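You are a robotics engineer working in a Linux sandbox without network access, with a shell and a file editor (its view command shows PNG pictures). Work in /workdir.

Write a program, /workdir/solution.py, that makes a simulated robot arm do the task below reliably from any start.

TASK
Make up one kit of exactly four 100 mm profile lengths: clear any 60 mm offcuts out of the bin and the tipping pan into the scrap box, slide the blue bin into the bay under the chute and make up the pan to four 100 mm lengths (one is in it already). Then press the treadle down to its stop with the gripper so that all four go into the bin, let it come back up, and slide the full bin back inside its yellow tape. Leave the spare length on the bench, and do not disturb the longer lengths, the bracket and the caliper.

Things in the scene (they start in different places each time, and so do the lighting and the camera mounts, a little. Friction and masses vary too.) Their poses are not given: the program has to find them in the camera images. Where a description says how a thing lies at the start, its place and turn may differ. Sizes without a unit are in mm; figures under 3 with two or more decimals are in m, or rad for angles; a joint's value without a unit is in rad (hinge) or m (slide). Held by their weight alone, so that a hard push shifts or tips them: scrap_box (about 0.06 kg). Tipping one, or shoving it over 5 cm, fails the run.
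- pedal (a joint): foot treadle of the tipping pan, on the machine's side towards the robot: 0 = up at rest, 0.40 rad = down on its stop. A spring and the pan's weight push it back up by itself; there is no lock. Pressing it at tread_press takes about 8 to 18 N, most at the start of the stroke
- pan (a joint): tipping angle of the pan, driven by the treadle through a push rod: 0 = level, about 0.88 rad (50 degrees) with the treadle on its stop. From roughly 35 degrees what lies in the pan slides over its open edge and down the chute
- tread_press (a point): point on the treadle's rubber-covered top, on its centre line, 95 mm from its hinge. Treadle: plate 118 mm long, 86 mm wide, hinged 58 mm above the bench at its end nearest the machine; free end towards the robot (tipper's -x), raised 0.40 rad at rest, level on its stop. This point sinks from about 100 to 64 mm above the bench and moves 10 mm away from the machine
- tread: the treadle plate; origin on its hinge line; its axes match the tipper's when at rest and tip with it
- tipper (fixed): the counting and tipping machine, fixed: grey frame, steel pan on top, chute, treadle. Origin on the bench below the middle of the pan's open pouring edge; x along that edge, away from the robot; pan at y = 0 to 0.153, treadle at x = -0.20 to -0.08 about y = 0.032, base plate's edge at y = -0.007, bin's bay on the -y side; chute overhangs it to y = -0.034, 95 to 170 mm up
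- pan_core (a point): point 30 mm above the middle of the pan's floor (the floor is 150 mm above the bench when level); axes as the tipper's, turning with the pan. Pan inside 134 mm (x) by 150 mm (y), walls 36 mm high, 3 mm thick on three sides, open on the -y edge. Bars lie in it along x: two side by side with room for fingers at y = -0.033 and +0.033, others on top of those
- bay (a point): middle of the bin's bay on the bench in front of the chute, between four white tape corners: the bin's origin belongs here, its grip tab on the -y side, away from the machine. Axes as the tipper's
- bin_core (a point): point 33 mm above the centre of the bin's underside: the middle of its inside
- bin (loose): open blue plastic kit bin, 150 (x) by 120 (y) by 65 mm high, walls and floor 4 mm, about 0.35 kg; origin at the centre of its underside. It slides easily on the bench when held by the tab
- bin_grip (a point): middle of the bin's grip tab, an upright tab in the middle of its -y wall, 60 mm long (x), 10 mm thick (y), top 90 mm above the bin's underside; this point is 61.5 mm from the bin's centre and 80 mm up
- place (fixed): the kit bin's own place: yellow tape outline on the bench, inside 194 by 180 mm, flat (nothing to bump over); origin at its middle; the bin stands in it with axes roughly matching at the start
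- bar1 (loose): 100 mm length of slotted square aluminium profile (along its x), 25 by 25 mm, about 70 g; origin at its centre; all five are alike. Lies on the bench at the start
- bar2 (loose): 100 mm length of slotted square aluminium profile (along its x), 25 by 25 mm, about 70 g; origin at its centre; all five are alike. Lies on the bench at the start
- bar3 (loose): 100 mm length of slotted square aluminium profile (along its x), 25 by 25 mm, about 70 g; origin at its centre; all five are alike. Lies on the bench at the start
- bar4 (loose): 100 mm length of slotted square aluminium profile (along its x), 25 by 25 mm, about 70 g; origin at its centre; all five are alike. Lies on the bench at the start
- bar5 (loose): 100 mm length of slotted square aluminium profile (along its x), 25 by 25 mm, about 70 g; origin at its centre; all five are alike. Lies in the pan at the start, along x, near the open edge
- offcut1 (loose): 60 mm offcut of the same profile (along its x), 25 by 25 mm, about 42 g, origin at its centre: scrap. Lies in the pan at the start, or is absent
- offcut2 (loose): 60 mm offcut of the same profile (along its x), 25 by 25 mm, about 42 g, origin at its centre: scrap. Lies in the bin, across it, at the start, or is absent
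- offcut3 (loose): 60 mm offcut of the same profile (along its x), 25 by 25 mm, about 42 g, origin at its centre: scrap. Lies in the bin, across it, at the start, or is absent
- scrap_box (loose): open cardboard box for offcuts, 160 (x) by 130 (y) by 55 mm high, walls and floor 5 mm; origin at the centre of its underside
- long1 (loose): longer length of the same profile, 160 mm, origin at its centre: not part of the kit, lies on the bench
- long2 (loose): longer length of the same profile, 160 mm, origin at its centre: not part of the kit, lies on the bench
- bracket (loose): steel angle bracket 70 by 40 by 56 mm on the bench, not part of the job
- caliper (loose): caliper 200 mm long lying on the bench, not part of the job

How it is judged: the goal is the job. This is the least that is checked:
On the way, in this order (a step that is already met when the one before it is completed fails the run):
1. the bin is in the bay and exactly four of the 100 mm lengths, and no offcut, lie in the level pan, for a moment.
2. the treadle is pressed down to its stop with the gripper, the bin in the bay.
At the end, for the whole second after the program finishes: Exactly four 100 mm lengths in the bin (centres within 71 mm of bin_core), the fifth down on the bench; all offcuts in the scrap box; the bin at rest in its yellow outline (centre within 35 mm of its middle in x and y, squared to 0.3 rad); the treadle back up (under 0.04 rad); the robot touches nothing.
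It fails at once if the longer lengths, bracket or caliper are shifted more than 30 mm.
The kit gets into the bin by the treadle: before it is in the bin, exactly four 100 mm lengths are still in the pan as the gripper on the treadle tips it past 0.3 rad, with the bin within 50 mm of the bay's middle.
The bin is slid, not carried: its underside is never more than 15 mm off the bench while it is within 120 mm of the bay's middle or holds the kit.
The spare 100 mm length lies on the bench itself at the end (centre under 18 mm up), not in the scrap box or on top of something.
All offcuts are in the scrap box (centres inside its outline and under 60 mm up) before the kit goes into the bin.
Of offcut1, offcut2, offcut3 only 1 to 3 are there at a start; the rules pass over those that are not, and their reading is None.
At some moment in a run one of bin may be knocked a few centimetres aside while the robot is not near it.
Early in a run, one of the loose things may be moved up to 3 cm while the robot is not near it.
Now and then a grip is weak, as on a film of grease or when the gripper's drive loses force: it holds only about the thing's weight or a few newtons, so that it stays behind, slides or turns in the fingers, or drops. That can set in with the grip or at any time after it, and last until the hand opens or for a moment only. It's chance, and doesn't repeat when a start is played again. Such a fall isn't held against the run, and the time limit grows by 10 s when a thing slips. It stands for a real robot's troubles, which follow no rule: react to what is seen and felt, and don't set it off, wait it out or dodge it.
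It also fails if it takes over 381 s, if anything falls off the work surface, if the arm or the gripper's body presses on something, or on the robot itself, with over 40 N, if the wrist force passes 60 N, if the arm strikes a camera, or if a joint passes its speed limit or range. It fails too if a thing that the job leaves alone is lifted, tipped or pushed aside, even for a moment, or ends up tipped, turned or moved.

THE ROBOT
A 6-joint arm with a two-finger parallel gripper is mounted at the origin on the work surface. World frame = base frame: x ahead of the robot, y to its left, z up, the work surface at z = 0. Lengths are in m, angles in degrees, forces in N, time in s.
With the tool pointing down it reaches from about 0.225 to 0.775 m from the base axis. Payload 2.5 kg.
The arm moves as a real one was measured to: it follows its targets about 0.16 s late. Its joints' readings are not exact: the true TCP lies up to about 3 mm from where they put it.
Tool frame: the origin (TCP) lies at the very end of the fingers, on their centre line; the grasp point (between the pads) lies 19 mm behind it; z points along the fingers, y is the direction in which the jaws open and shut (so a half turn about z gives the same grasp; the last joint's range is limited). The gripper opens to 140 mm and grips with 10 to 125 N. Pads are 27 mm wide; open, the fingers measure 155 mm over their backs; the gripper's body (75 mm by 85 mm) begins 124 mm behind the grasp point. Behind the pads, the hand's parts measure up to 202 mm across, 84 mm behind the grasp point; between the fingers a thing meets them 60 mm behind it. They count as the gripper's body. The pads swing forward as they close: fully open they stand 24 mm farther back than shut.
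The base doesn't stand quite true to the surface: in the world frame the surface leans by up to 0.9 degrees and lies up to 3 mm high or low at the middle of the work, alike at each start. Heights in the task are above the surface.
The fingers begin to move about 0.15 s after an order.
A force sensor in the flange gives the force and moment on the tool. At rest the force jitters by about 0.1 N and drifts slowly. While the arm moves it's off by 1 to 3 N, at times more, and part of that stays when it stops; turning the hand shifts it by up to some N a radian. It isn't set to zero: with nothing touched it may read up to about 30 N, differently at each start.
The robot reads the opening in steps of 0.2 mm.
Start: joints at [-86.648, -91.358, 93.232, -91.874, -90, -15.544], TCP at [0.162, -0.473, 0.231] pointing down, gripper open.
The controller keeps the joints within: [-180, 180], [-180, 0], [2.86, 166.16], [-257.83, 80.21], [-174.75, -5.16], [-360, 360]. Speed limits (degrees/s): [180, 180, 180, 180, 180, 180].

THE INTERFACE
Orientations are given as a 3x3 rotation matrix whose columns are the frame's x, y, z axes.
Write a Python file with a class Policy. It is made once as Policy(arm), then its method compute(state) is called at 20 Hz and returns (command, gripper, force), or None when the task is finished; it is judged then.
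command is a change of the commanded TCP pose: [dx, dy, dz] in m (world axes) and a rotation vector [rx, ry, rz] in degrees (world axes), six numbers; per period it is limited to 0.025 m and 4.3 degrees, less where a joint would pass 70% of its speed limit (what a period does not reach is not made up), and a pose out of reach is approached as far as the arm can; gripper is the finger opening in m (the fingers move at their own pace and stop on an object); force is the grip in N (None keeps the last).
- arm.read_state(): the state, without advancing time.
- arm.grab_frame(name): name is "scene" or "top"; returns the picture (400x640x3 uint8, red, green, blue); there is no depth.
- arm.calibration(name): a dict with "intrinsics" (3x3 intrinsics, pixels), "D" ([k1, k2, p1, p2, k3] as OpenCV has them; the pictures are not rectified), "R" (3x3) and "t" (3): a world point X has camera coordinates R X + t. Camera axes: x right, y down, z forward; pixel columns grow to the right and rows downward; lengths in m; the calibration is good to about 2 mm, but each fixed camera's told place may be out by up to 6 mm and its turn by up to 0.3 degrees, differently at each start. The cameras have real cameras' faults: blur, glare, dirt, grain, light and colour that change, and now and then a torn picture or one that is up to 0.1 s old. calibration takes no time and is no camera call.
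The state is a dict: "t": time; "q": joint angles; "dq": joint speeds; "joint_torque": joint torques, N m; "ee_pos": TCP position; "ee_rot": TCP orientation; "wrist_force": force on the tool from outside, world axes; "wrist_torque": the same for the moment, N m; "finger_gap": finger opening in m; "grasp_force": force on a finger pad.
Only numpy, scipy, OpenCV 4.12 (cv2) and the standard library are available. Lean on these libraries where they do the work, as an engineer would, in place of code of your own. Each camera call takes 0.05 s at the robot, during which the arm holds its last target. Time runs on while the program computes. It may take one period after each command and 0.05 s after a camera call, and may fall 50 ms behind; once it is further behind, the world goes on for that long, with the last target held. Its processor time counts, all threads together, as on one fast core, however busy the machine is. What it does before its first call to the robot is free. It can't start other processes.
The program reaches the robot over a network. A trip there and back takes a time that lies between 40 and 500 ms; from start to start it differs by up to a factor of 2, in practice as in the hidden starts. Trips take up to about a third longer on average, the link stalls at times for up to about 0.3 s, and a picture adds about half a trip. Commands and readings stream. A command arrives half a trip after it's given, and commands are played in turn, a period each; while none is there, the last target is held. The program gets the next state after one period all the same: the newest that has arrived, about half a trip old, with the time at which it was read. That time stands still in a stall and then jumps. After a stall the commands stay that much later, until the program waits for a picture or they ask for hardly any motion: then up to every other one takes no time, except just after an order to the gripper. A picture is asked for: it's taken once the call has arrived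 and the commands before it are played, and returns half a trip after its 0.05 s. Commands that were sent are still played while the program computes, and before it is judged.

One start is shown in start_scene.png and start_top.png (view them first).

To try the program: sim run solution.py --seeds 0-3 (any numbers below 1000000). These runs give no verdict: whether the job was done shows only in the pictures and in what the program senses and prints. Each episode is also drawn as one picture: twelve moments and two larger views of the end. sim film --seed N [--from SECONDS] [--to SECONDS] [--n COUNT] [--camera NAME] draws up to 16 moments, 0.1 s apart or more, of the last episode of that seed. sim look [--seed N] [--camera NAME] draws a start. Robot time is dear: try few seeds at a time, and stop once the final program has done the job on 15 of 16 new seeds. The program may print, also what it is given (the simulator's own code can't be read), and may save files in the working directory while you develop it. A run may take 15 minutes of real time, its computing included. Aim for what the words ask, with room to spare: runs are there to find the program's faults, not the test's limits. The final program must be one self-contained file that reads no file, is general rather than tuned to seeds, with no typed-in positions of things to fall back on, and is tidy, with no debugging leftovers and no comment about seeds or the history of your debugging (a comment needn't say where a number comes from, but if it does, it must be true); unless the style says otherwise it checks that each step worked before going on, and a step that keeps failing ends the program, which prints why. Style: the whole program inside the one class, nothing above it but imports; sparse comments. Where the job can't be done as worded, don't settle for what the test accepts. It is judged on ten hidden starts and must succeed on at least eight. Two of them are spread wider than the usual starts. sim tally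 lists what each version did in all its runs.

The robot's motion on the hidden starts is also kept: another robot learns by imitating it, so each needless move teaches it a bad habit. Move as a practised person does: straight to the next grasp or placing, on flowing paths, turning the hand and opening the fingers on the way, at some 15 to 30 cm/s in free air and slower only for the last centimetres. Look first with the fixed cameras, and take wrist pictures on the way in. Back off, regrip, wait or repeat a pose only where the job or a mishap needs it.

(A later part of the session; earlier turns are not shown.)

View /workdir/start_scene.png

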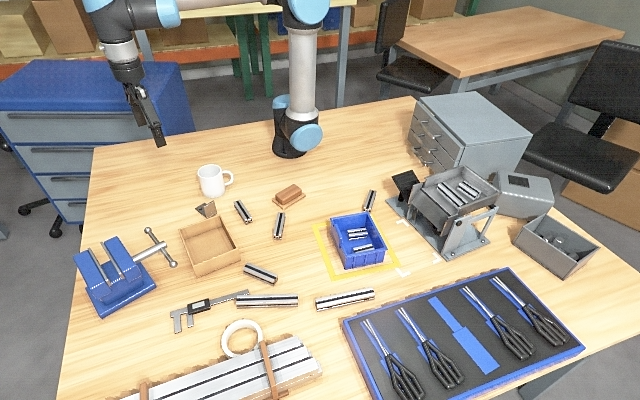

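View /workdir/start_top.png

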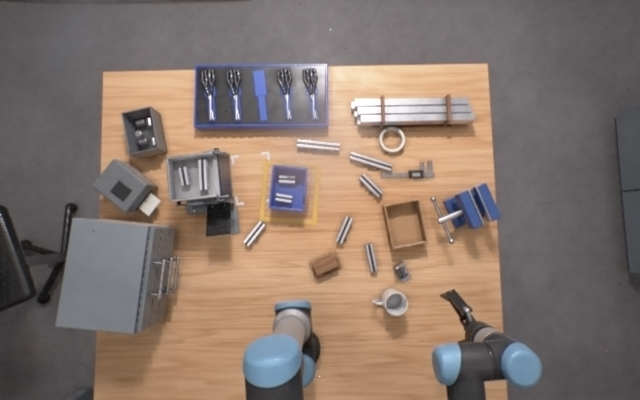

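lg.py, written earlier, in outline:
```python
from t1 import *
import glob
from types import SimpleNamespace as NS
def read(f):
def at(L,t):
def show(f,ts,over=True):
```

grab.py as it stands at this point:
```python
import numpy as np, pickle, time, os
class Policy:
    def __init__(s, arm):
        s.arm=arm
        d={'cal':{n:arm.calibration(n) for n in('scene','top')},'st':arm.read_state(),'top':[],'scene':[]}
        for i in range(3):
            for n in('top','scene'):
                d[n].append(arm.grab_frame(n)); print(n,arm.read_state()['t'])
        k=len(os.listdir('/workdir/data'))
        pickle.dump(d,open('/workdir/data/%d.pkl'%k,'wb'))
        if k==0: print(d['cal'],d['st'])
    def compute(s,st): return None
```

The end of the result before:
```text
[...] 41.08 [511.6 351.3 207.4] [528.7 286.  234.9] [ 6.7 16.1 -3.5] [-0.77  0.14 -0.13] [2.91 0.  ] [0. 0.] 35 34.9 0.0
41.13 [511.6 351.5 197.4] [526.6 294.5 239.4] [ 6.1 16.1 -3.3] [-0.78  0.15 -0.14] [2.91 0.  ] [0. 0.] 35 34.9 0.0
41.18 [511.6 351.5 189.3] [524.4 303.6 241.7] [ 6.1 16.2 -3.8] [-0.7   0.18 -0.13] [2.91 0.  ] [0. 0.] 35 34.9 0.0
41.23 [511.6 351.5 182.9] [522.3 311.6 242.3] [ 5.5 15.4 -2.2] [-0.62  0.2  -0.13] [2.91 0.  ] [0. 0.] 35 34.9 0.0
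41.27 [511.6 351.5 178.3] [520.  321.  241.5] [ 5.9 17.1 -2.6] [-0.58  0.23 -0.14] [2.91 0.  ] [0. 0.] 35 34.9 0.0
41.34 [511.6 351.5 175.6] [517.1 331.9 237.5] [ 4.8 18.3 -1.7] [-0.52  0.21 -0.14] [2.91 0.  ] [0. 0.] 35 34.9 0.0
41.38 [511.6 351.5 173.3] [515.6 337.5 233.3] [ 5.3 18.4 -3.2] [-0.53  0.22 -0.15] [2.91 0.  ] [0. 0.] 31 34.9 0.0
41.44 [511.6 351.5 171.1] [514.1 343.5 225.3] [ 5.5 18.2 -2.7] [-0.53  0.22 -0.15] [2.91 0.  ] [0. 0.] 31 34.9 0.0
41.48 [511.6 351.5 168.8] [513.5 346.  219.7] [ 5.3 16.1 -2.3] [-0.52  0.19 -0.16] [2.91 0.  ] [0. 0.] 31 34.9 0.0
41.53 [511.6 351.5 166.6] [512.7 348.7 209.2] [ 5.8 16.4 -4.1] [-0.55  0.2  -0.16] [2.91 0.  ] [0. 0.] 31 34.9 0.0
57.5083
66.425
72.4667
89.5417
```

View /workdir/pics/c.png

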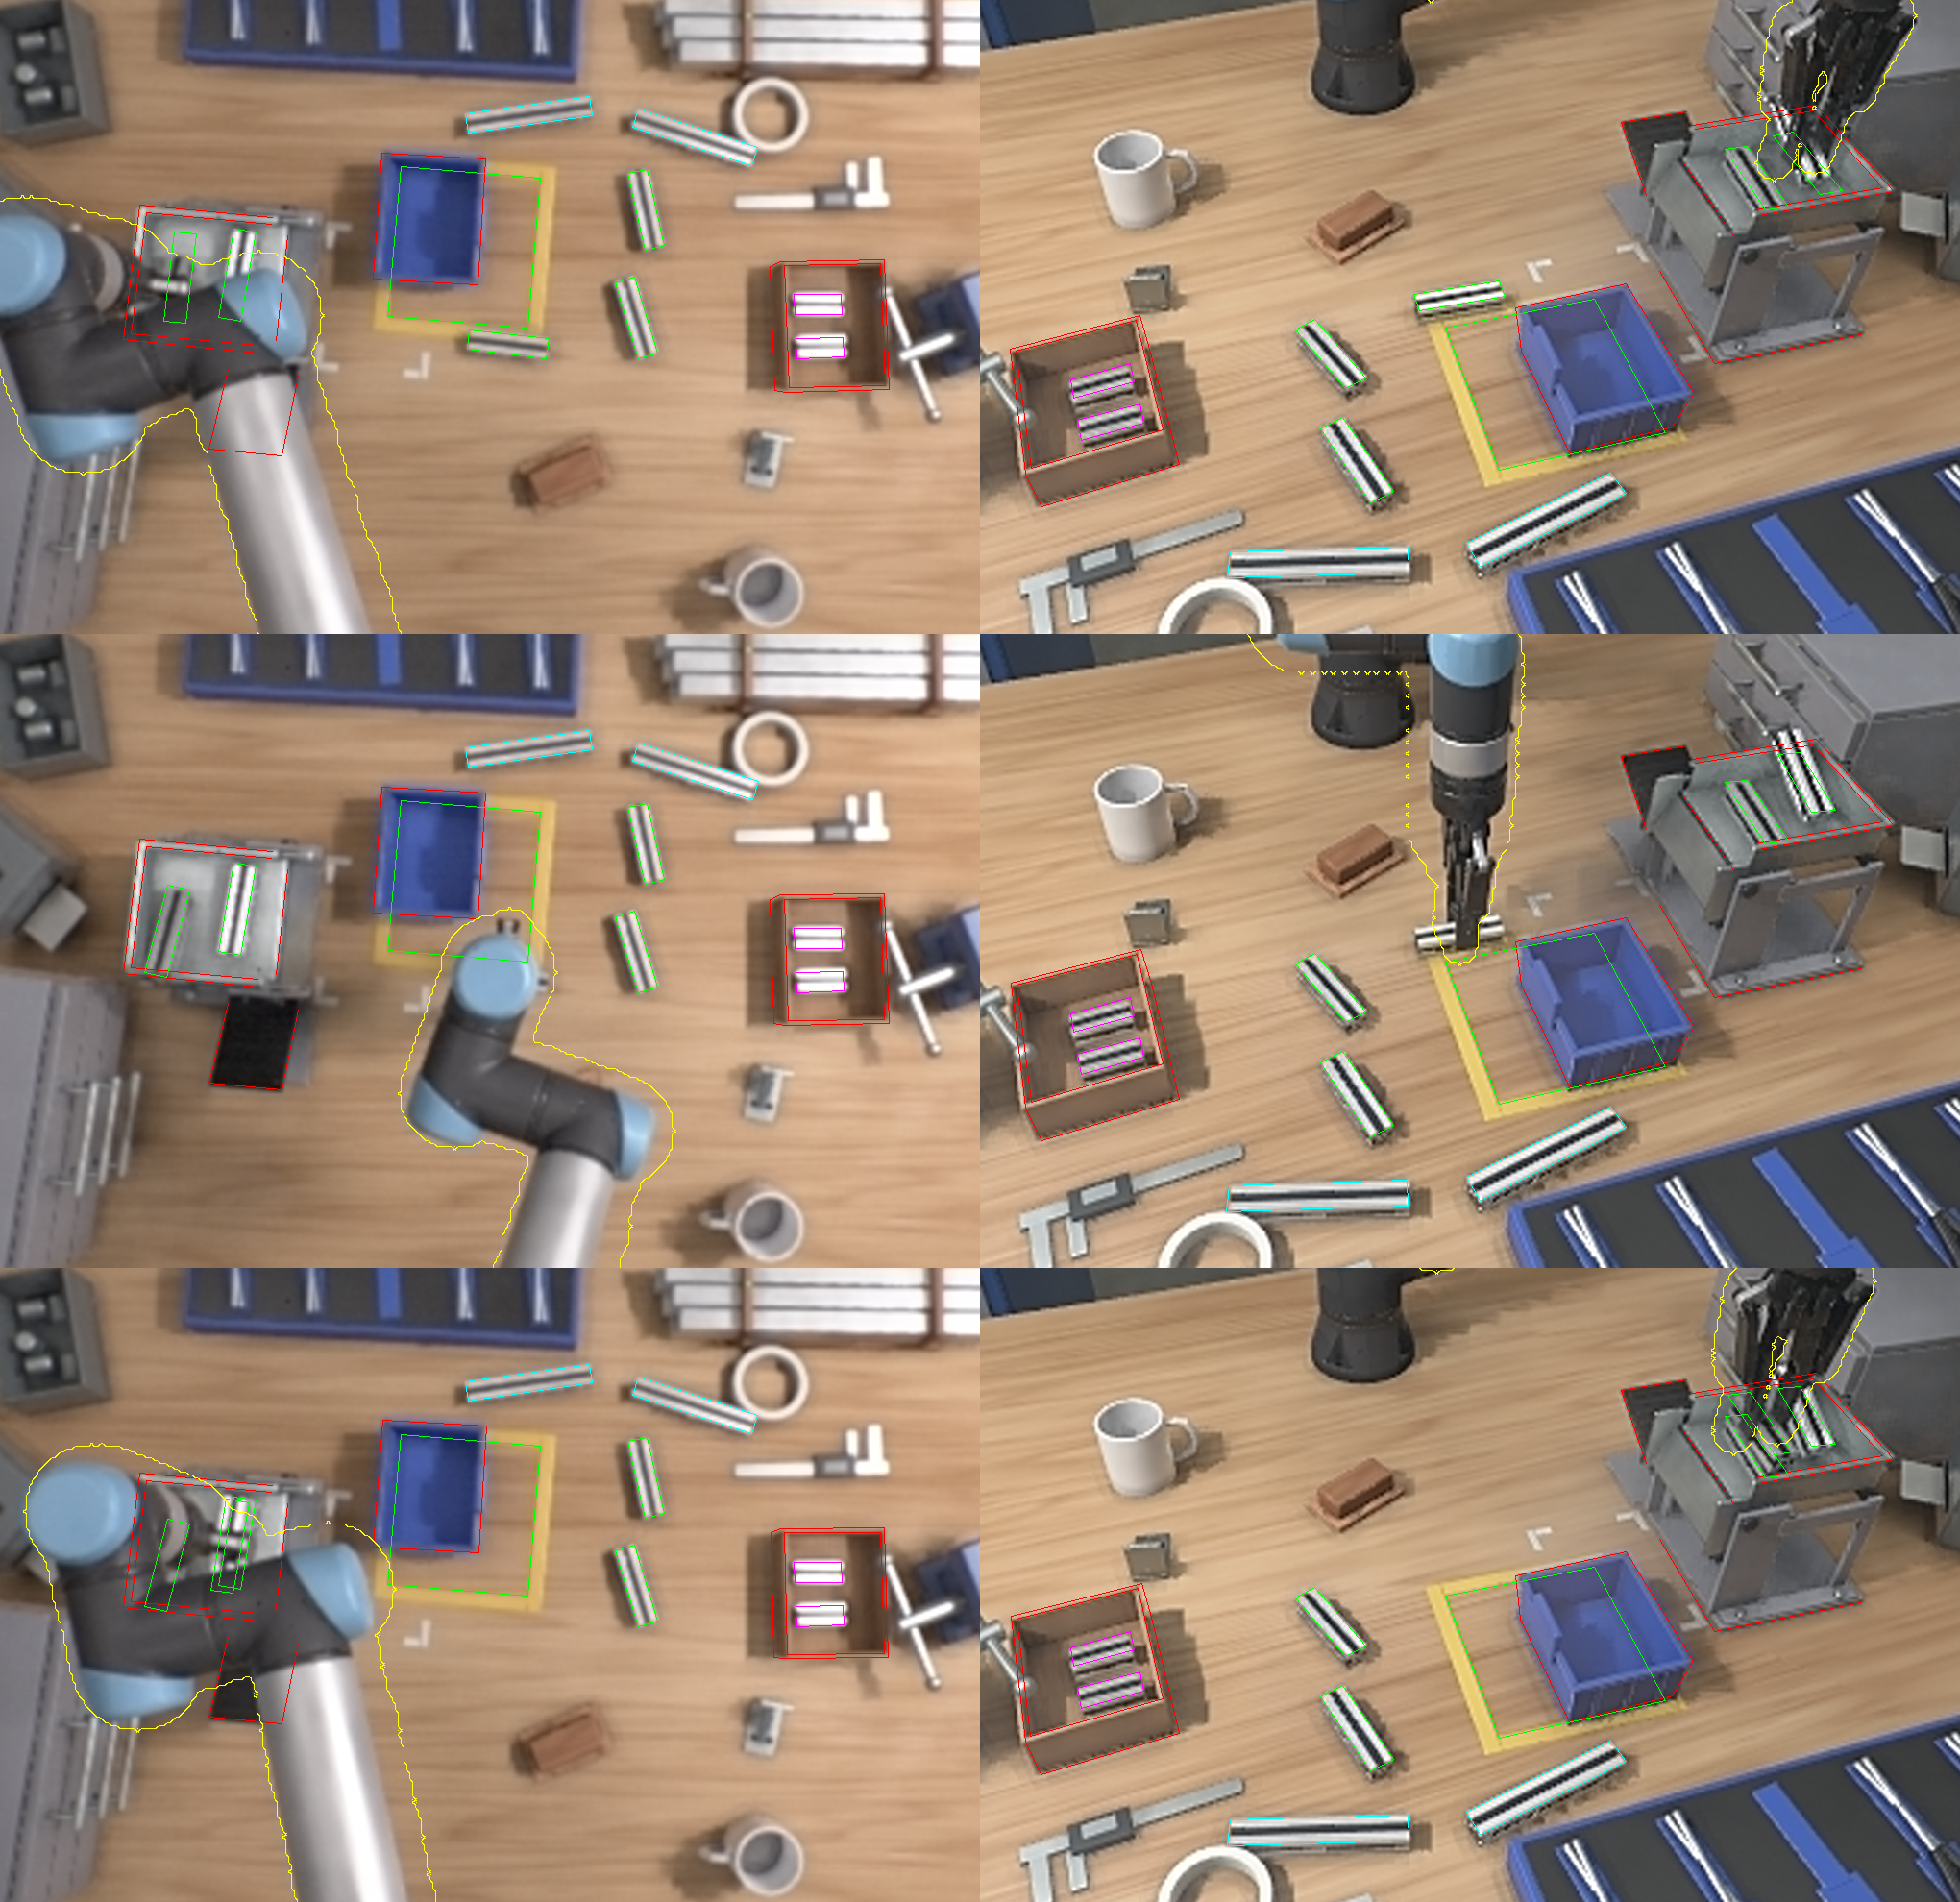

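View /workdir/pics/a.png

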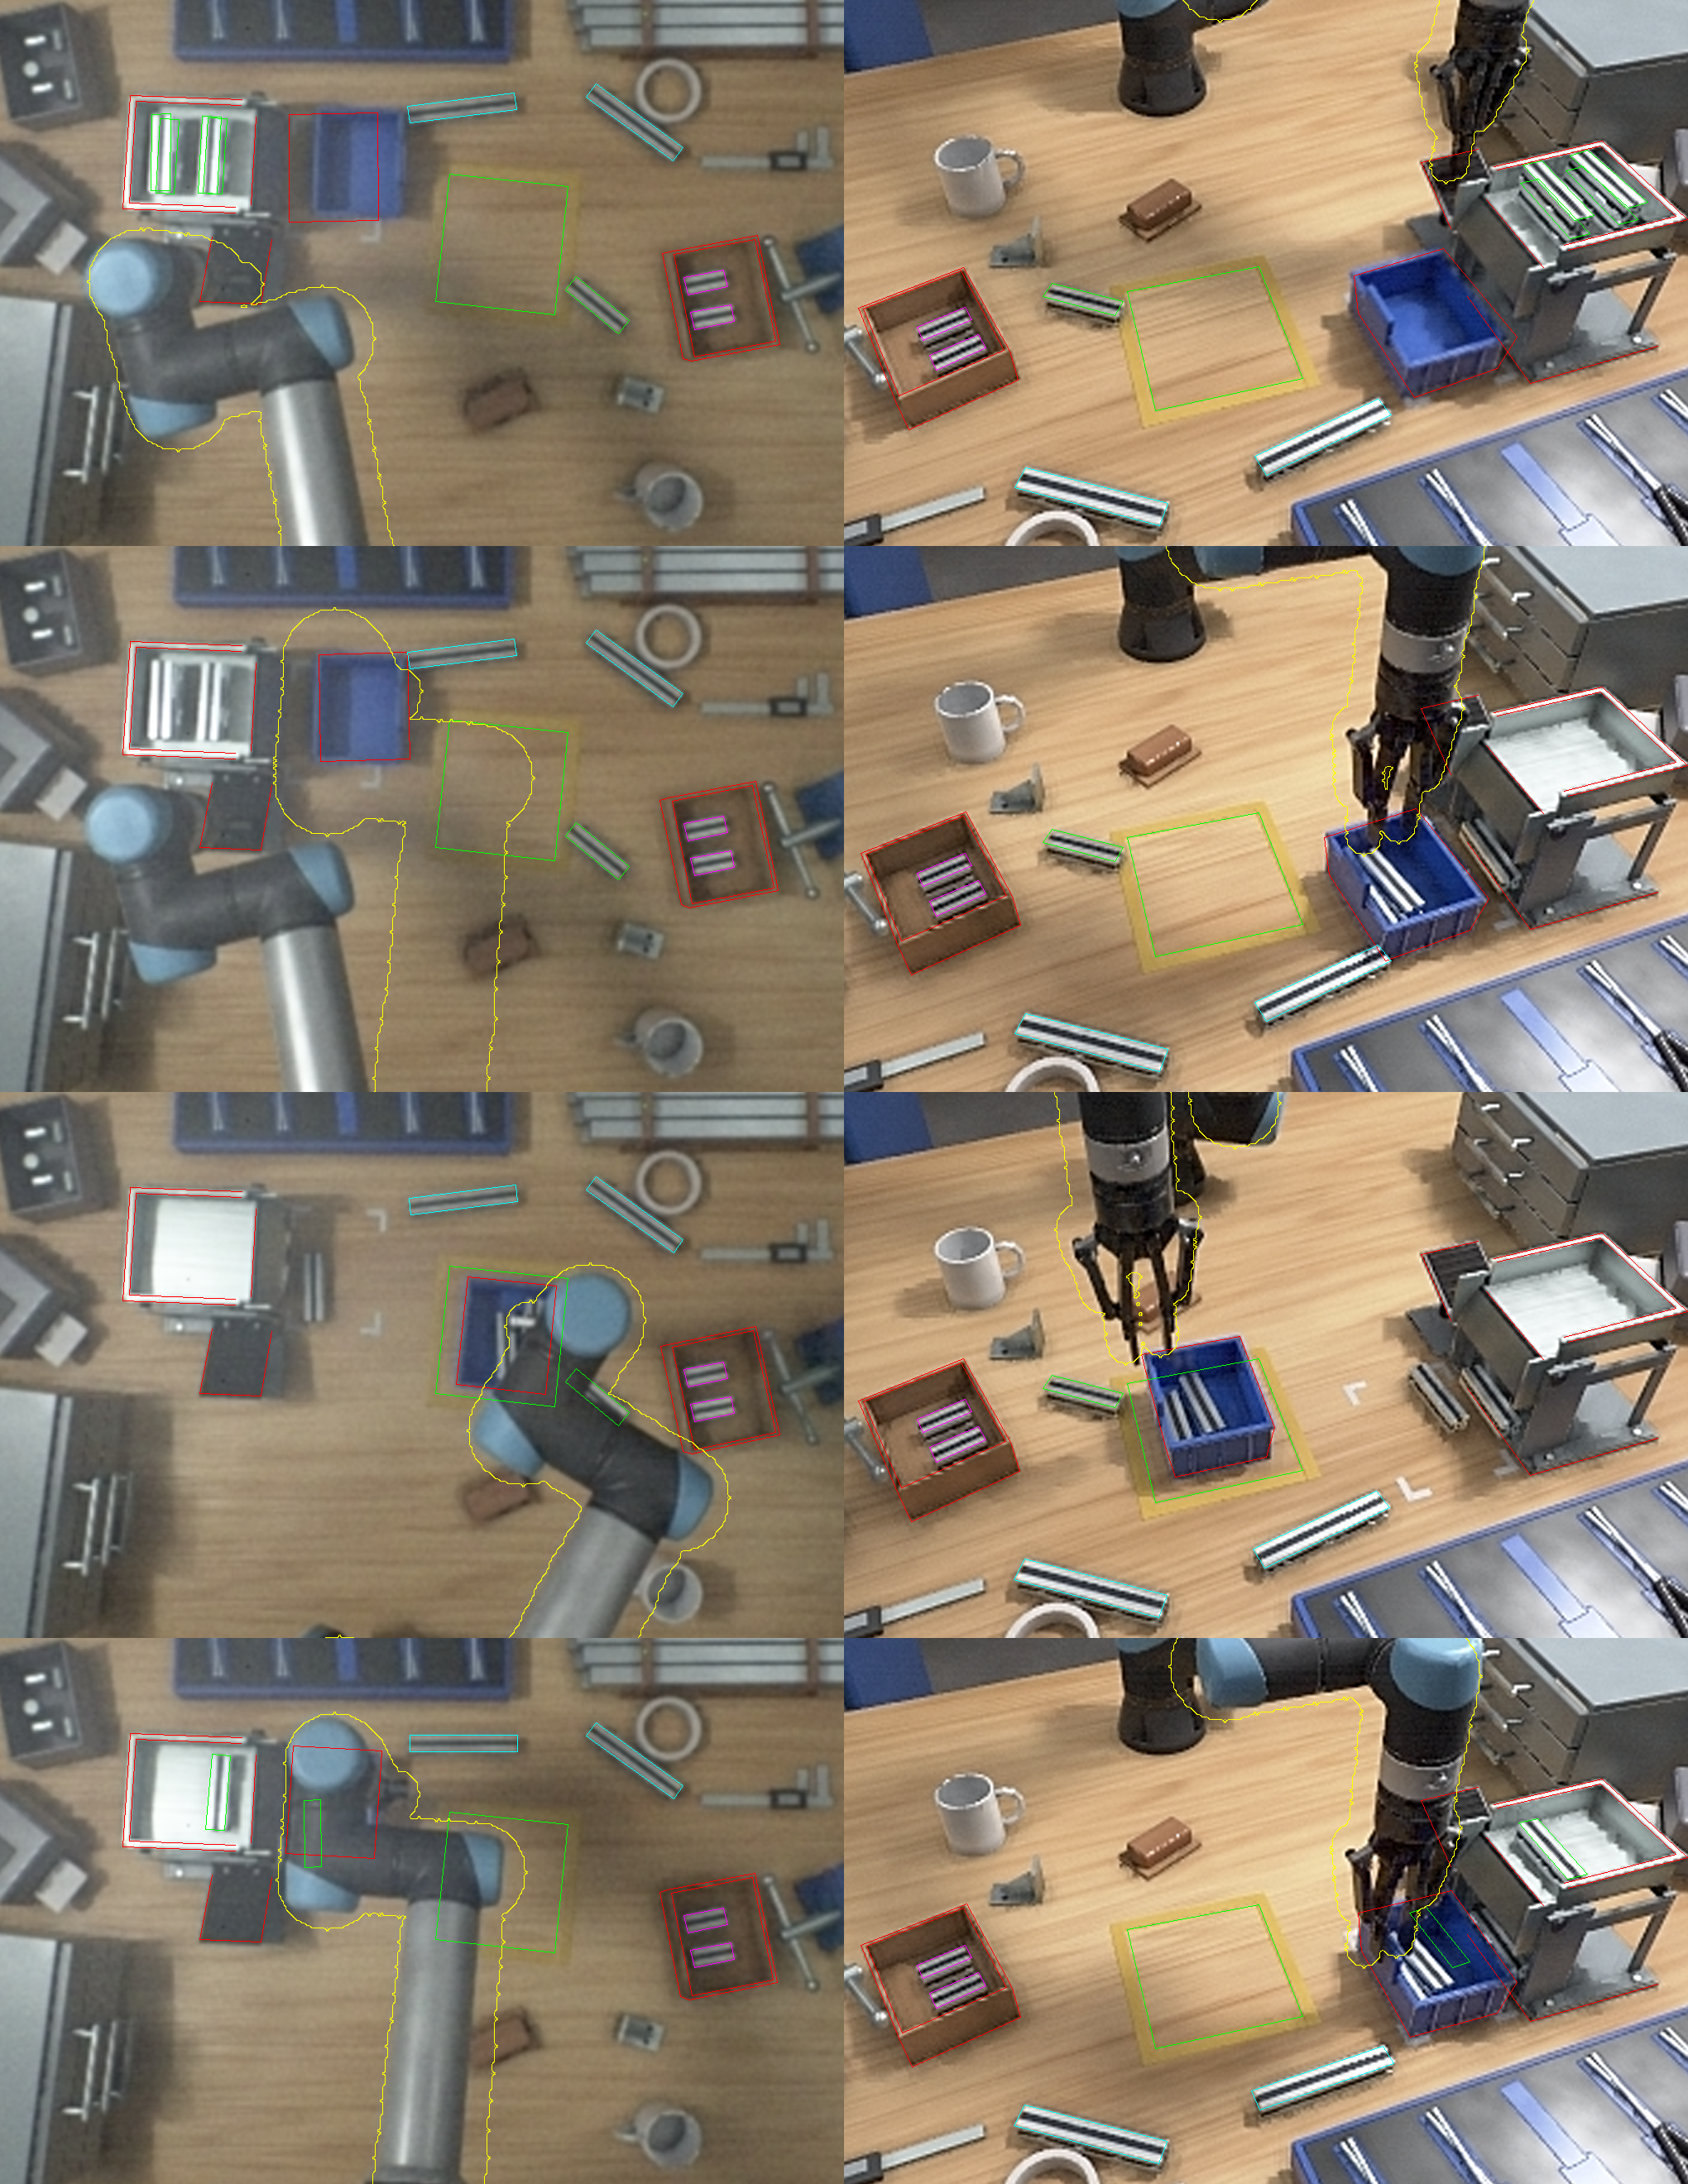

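```bash
cd /workdir && export OPENBLAS_NUM_THREADS=1; cat > t22.py <<'EOF'
from lg import *
np.set_printoptions(linewidth=220,precision=2,suppress=True)
L=read('19978_0421')
for t in (0,19.7,22.5,41.7,51.5,52.6):
    P,pics=at(L,t)
    pose=np.array([0.351,-0.233,3.035]);z=.025;p,l,c=P.trace_slot(pose,z);print(t,p,l,c,P.in_view(P.top,P.new_part(pose,z,.1,'bench')),P.scene_score(pose,z,.1,.004))
    st=np.arange(-.07,.071,.005)
    print(P.slot_depth(P.top,p[None],z,st)[0])
    print(P.stripes(P.top,p[None],z,st[8:20],[-.017,-.008,0,.008,.017])[0].mean(0), P.blueness(P.put(P.grid([-.03,0,.03],[-.008,.008],[z]),p[None])))
EOF
python3 t22.py; python3 lg.py ov 19978_0421 51.5;  python3 lg.py tr 19979_8304 54.3 58 3; sim film --seed 13 --from 55.8 --to 58.05 --n 16 --camera top
```

View /workdir/pics/a.png

```text
0 [ 0.35 -0.23  3.03] 0.09600000000000009 0.18629074 True 2.7713578
[-0.02 -0.02 -0.03 -0.02  0.07  0.19  0.24  0.24  0.24  0.25  0.26  0.25  0.22  0.2   0.18  0.18  0.18  0.19  0.17  0.15  0.13  0.12  0.12  0.11  0.07  0.01 -0.   -0.   -0.  ]
[5.36 5.53 5.33 5.55 5.47] [[0.24 0.21 0.21 0.19 0.19 0.17]]
19.7 [ 0.35 -0.23  3.03] 0.10000000000000009 0.11762977 True 2.5151603
[-0.02 -0.02 -0.02 -0.02  0.06  0.16  0.17  0.16  0.17  0.17  0.16  0.14  0.12  0.1   0.1   0.11  0.12  0.12  0.11  0.09  0.08  0.07  0.09  0.1   0.06  0.01  0.   -0.   -0.  ]
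[5.46 5.59 5.46 5.59 5.58] [[0.16 0.16 0.16 0.16 0.15 0.16]]
22.5 [ 0.35 -0.23  3.03] 0.10000000000000009 0.18609333 True 2.7616878
[-0.01 -0.01 -0.02 -0.    0.08  0.14  0.16  0.16  0.17  0.18  0.19  0.18  0.17  0.16  0.17  0.19  0.21  0.22  0.22  0.2   0.2   0.21  0.23  0.21  0.1   0.01 -0.01 -0.01 -0.  ]
[5.41 5.56 5.37 5.56 5.49] [[0.22 0.2  0.21 0.19 0.2  0.18]]
41.7 [ 0.35 -0.23  3.02] 0.10000000000000009 0.10790515 True 2.56006
[-0.01 -0.01 -0.01 -0.01  0.07  0.12  0.11  0.11  0.12  0.13  0.12  0.11  0.1   0.09  0.09  0.11  0.12  0.11  0.1   0.09  0.09  0.1   0.12  0.12  0.06  0.01 -0.   -0.   -0.  ]
[5.47 5.59 5.48 5.59 5.57] [[0.13 0.13 0.13 0.13 0.13 0.13]]
51.5 [ 0.35 -0.23  3.03] 0.10000000000000009 0.1142087 True 2.7684615
[-0.01 -0.01 -0.02 -0.    0.06  0.12  0.12  0.12  0.12  0.13  0.12  0.11  0.1   0.09  0.1   0.1   0.11  0.12  0.12  0.11  0.11  0.12  0.13  0.12  0.06  0.01 -0.   -0.   -0.  ]
[5.5  5.58 5.47 5.58 5.55] [[0.19 0.17 0.17 0.16 0.17 0.16]]
52.6 [ 0.35 -0.23  3.01] 0.10200000000000009 0.08772898 True 2.771788
[-0.01 -0.01 -0.01 -0.01  0.05  0.12  0.12  0.11  0.11  0.11  0.11  0.1   0.09  0.08  0.08  0.08  0.09  0.09  0.08  0.07  0.07  0.08  0.1   0.09  0.05  0.01 -0.    0.   -0.  ]
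[5.51 5.58 5.49 5.58 5.56] [[0.18 0.16 0.16 0.15 0.15 0.15]]
51.5917
54.33 [633.6  76.2  79.4] [633.3  75.   71.1] [-2.  24.5  8.8] [-0.56  0.35 -0.74] [-0.05  0.  ] [ 0. -0.] 30 8.4 30.5
54.50 [633.6  76.2 103.5] [633.6  76.1  71. ] [-1.5 25.6  7.7] [ 0.04  0.25 -0.74] [-0.05  0.  ] [-0. -0.] 30 24.6 0.0
54.67 [627.3  83.9 140.7] [633.5  76.2  71.9] [-2.2 25.4  7.2] [ 0.03  0.22 -0.74] [-0.05  0.  ] [-0.  0.] 0 29.9 0.0
54.80 [612.5 101.9 175.6] [633.4  76.2  78.8] [-1.9 25.8  5.9] [ 0.03  0.23 -0.77] [-0.05  0.  ] [-0.  0.] 0 29.9 0.0
54.98 [594.4 123.9 206.4] [632.9  77.  105.1] [-2.6 24.3  6.6] [-0.06  0.16 -0.76] [-0.05  0.  ] [-0.  0.] 0 29.9 0.0
55.10 [573.8 148.9 226.2] [628.1  83.3 133.6] [-0.4 25.   7. ] [-0.05  0.16 -0.74] [-0.05  0.  ] [-0. -0.] 0 14.0 0.0
55.27 [547.8 180.7 231.5] [612.8 102.3 174. ] [-1.1 24.8  7.1] [-0.02  0.19 -0.72] [-0.05  0.  ] [ 0. -0.] 0 0.0 0.0
55.40 [521.1 213.1 231.6] [598.2 120.2 199.8] [-1.5 25.2  7.9] [ 0.02  0.2  -0.74] [-0.05  0.  ] [ 0. -0.] 0 0.0 0.0
55.57 [498.  241.3 226.8] [575.2 148.2 222.6] [-1.  25.4  7.9] [-0.01  0.2  -0.73] [-0.05  0.  ] [ 0. -0.] 0 0.0 0.0
55.71 [486.9 254.8 211.9] [551.7 177.  229.8] [-1.3 24.9  9.3] [ 0.02  0.24 -0.73] [-0.05  0.  ] [0. 0.] 0 0.0 0.0
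55.88 [483.2 259.3 178.3] [522.6 212.4 230.9] [-1.6 26.1  8.5] [ 0.07  0.26 -0.73] [-0.05  0.  ] [0. 0.] 0 0.0 0.0
56.02 [482.8 259.8 144.3] [501.8 237.5 226.3] [-1.4 24.9  8.9] [ 0.16  0.33 -0.74] [-0.05  0.  ] [0. 0.] 0 0.0 0.0
56.17 [482.8 259.8 126.4] [489.2 252.9 209.6] [-1.5 24.7  9.1] [ 0.09  0.34 -0.73] [-0.05  0.  ] [0. 0.] 0 0.0 0.0
56.32 [482.8 259.8 119.4] [484.8 258.2 180.2] [-1.2 25.   7.3] [ 0.05  0.28 -0.77] [-0.05  0.  ] [0. 0.] 0 0.0 0.0
56.47 [482.8 259.8 112.7] [483.3 259.6 148.7] [-1.7 26.4  7.6] [ 0.02  0.26 -0.76] [-0.05  0.  ] [-0. -0.] 0 0.0 0.0
56.58 [482.8 259.8 107.6] [482.9 259.7 132.9] [-0.8 25.7  7.6] [ 0.03  0.24 -0.75] [-0.05  0.  ] [-0. -0.] 0 0.0 0.0
57.60 [482.8 259.6 105.3] [482.8 259.8 107.5] [-1.3 25.3  8.5] [ 0.03  0.26 -0.74] [-0.05  0.  ] [-0. -0.] 0 0.0 0.0
57.77 [482.3 259.5 101.6] [482.8 259.8 107.5] [-1.6 25.3  8.7] [ 0.03  0.26 -0.75] [-0.05  0.  ] [0. 0.] 0 0.0 0.0
57.92 [481.  259.5  98.1] [482.8 259.7 107.1] [-1.6 25.   8.5] [ 0.02  0.26 -0.74] [-0.05  0.  ] [0. 0.] 0 0.0 0.0
picture: /workdir/pics/part_2_13.png
```

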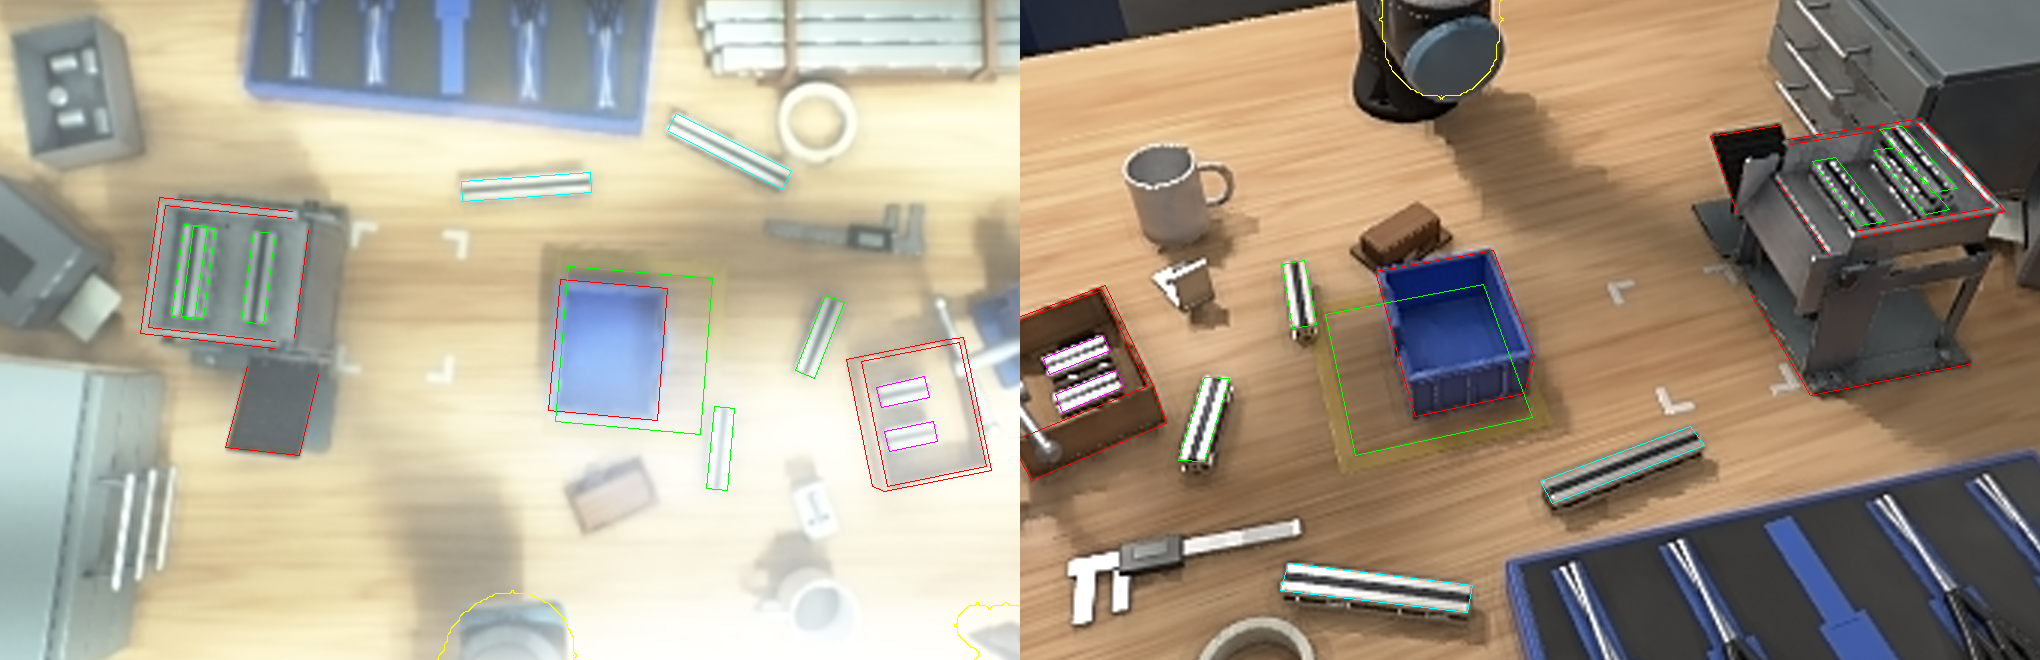

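View /workdir/pics/part_2_13.png

```bash
cd /workdir && sim film --seed 10 --from 55 --to 57.25 --n 16 --camera top; sim film --seed 9 --from 45 --to 47.25 --n 16 --camera top; sed -i 's/for i in range(3)/for i in range(2)/; s/; print(n,arm.read_state()\[.t.\])//; s/k=len(os.listdir(.\/workdir\/data.))/k=int(abs(d["cal"]["top"]["t"][0])*1e8%1e5)+100/' grab.py; cat grab.py; sim run grab.py --seeds 14-37 | tail -3; ls data
```

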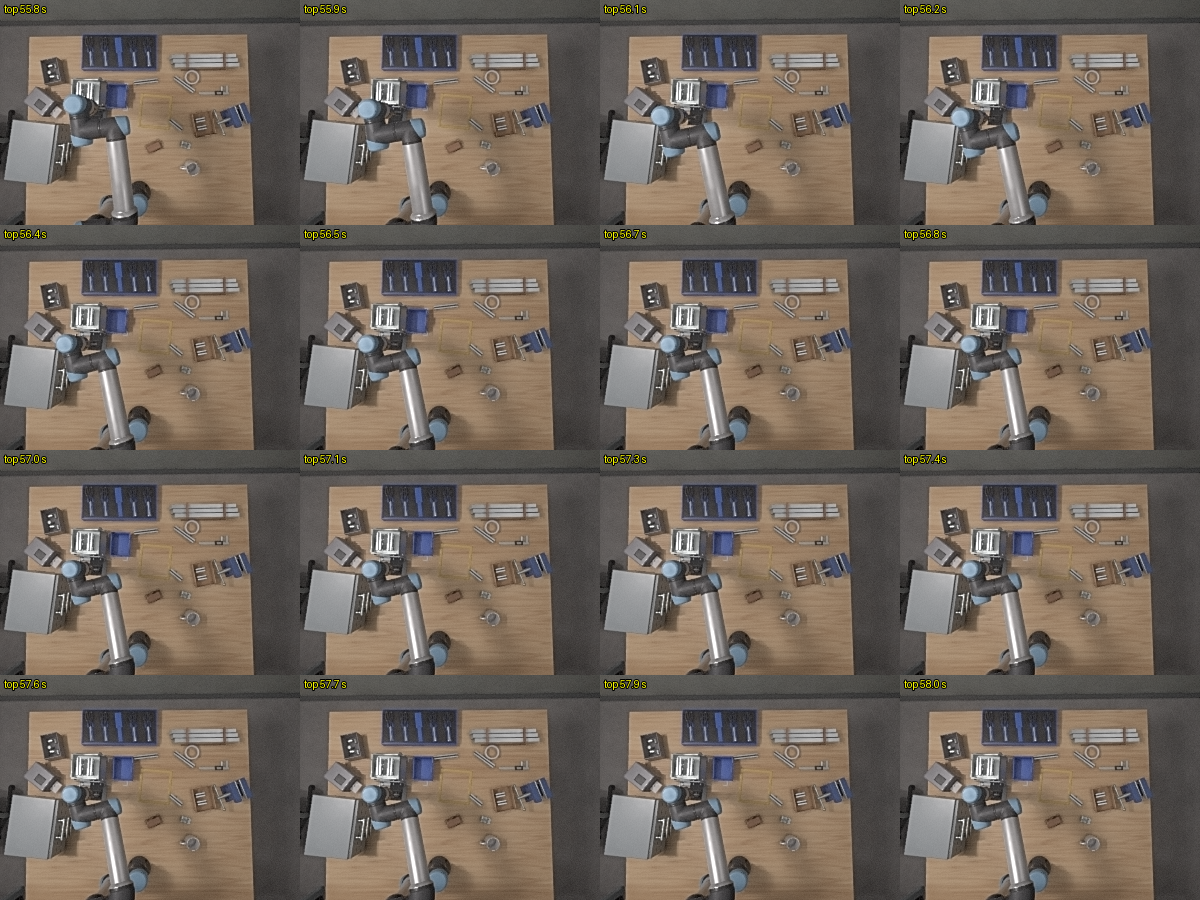

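```text
picture: /workdir/pics/part_3_10.png
picture: /workdir/pics/part_4_9.png
import numpy as np, pickle, time, os
class Policy:
    def __init__(s, arm):
        s.arm=arm
        d={'cal':{n:arm.calibration(n) for n in('scene','top')},'st':arm.read_state(),'top':[],'scene':[]}
        for i in range(2):
            for n in('top','scene'):
                d[n].append(arm.grab_frame(n))
        k=int(abs(d["cal"]["top"]["t"][0])*1e8%1e5)+100
        pickle.dump(d,open('/workdir/data/%d.pkl'%k,'wb'))
        if k==0: print(d['cal'],d['st'])
    def compute(s,st): return None
seed 37: ran (2.59 s)
  peaks (forces smoothed over 0.04 s; joint_speed as a share of its limit): {'wrist_N': 0.03, 'joint_speed': 0.0}
24 run
0.pkl
1.pkl
10.pkl
10567.pkl
11.pkl
12098.pkl
19211.pkl
2.pkl
20587.pkl
24627.pkl
27258.pkl
27444.pkl
29008.pkl
3.pkl
30962.pkl
34400.pkl
4.pkl
40408.pkl
46927.pkl
47301.pkl
5.pkl
52299.pkl
58096.pkl
6.pkl
61323.pkl
61850.pkl
63597.pkl
67474.pkl
7.pkl
7637.pkl
8.pkl
87155.pkl
9.pkl
96752.pkl
98589.pkl
99672.pkl
```

View /workdir/pics/part_3_10.png

View /workdir/pics/part_4_9.png

```bash
cd /workdir && export OPENBLAS_NUM_THREADS=1; k=12; for f in $(ls -tr data | grep -E '^[0-9]{4,}'); do mv data/$f data/$k.pkl; k=$((k+1)); done; python3 t1.py 12 36 | grep -v '^    '
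```

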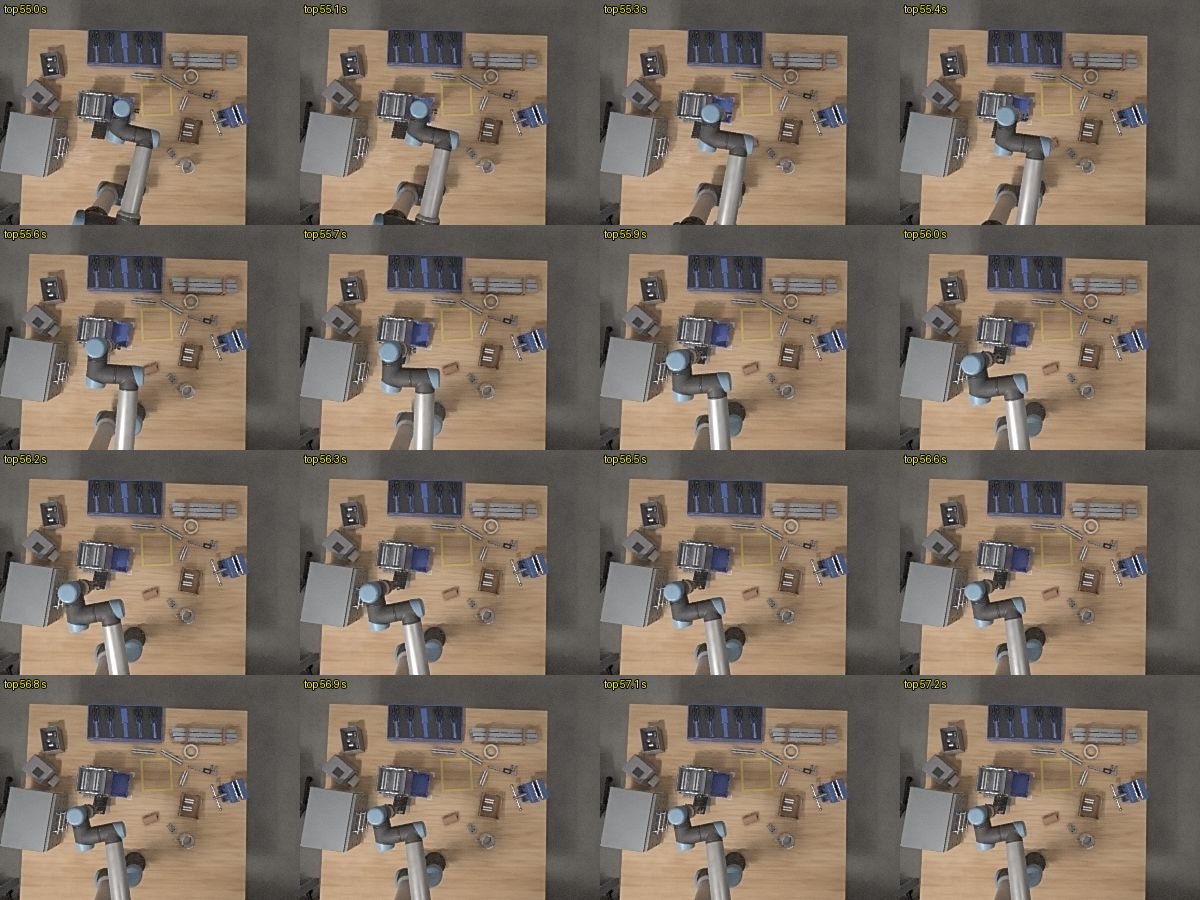

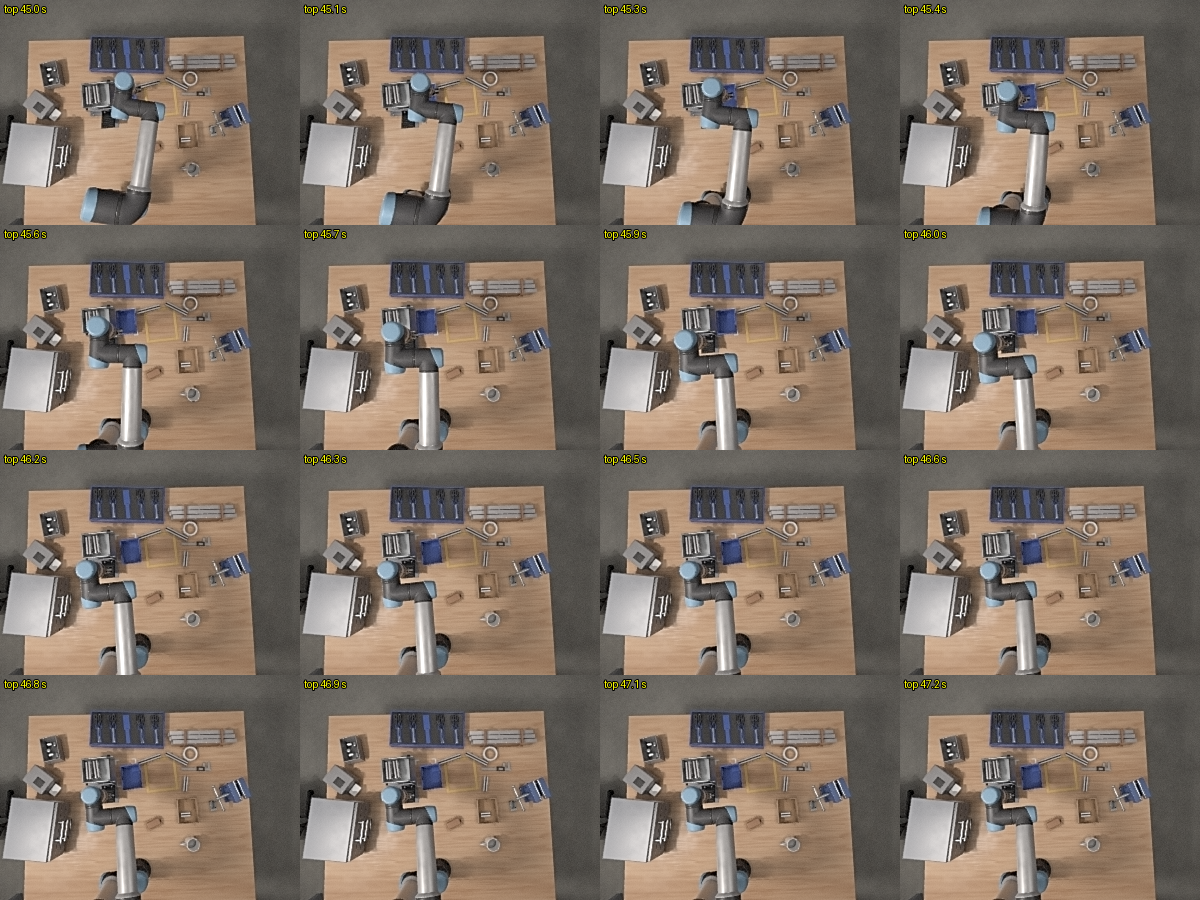

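```text
12 [0.92 0.05 0.  ] bin60 ben100 ben100 ben100 ben100 pan100 ben160 ben160 {'bin': 2.13, 'box': 1.51} {'bin': 2.3, 'box': 1.57}
13 [0.85 0.04 0.01] bin60 bin60 pan60 ben100 ben100 ben100 ben100 pan100 ben160 ben160 {'bin': 1.91, 'box': 1.37} {'bin': 2.44, 'box': 1.61}
14 [0.77 0.04 0.01] bin60 bin60 ben100 ben100 ben100 ben100 pan100 ben160 ben160 {'bin': 2.19, 'box': 1.24} {'bin': 1.99, 'box': 1.71}
15 [0.82 0.05 0.01] bin60 bin60 pan60 ben100 ben100 ben100 ben100 pan100 ben160 ben160 {'bin': 2.24, 'box': 1.48} {'bin': 2.1, 'box': 1.47}
16 [0.94 0.07 0.02] bin60 bin60 pan60 ben100 ben100 ben100 ben100 pan100 ben160 ben160 {'bin': 2.26, 'box': 1.15} {'bin': 2.21, 'box': 1.54}
17 [1.16 0.04 0.  ] pan60 ben100 ben100 ben100 ben100 pan100 ben160 ben160 {'bin': 2.08, 'box': 1.74} {'bin': 2.34, 'box': 2.09}
18 [1.01 0.05 0.01] bin60 pan60 ben100 ben100 ben100 ben100 pan100 ben160 ben160 {'bin': 2.16, 'box': 1.39} {'bin': 2.3, 'box': 1.99}
19 [0.95 0.45 0.01] bin60 pan60 ben100 ben100 ben100 ben100 pan100 ben160 ben160 {'bin': 2.09, 'box': 1.48} {'bin': 1.6, 'box': 0.95}
20 [0.92 0.04 0.  ] pan60 ben100 ben100 ben100 ben100 pan100 ben160 ben160 {'bin': 2.09, 'box': 1.2} {'bin': 2.37, 'box': 1.7}
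21 [0.84 0.05 0.01] bin60 bin60 pan60 ben100 ben100 ben100 ben100 pan100 ben160 ben160 {'bin': 2.17, 'box': 1.46} {'bin': 2.4, 'box': 1.62}
22 [0.86 0.05 0.  ] pan60 ben100 ben100 ben100 ben100 pan100 ben160 ben160 {'bin': 2.24, 'box': 1.14} {'bin': 2.26, 'box': 1.78}
23 [0.9  0.06 0.01] bin60 ben100 ben100 ben100 ben100 pan100 ben160 ben160 {'bin': 2.08, 'box': 1.52} {'bin': 2.3, 'box': 1.54}
24 [0.85 0.04 0.01] bin60 ben100 ben100 ben100 ben100 pan100 ben160 ben160 {'bin': 2.12, 'box': 1.35} {'bin': 2.06, 'box': 1.92}
25 [0.81 0.05 0.02] bin60 bin60 pan60 ben100 ben100 ben100 ben100 pan100 ben160 ben160 {'bin': 2.03, 'box': 1.61} {'bin': 2.36, 'box': 1.63}
26 [0.75 0.04 0.01] bin60 pan60 ben100 ben100 ben100 ben100 pan100 ben160 ben160 {'bin': 2.2, 'box': 1.34} {'bin': 2.39, 'box': 1.5}
27 [0.79 0.04 0.  ] pan60 ben100 ben100 ben100 ben100 pan100 ben160 ben160 {'bin': 2.22, 'box': 1.38} {'bin': 2.16, 'box': 1.45}
28 [0.88 0.07 0.01] bin60 pan60 ben100 ben100 ben100 ben100 pan100 ben160 ben160 {'bin': 2.12, 'box': 1.61} {'bin': 2.26, 'box': 1.98}
29 [0.82 0.05 0.02] bin60 bin60 pan60 ben100 ben100 ben100 ben100 pan100 ben160 ben160 {'bin': 2.11, 'box': 1.48} {'bin': 2.21, 'box': 2.22}
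30 [0.84 0.04 0.01] bin60 ben100 ben100 ben100 ben100 pan100 ben160 ben160 {'bin': 1.84, 'box': 0.88} {'bin': 2.26, 'box': 1.91}
31 [0.83 0.06 0.01] bin60 pan60 ben100 ben100 ben100 ben100 pan100 ben160 ben160 {'bin': 2.22, 'box': 1.34} {'bin': 2.0, 'box': 1.62}
32 [1.01 0.06 0.02] bin60 bin60 pan60 ben100 ben100 ben100 ben100 pan100 ben160 ben160 {'bin': 2.28, 'box': 1.68} {'bin': 2.35, 'box': 1.71}
33 [0.84 0.04 0.01] bin60 pan60 ben100 ben100 ben100 ben100 pan100 ben160 ben160 {'bin': 2.11, 'box': 1.3} {'bin': 2.15, 'box': 1.79}
34 [0.83 0.04 0.01] bin60 bin60 pan60 ben100 ben100 ben100 ben100 pan100 ben160 ben160 {'bin': 2.05, 'box': 1.42} {'bin': 2.34, 'box': 1.43}
35 [0.9  0.05 0.  ] pan60 ben100 ben100 ben100 ben100 pan100 ben160 ben160 {'bin': 2.12, 'box': 1.15} {'bin': 2.25, 'box': 2.03}
```

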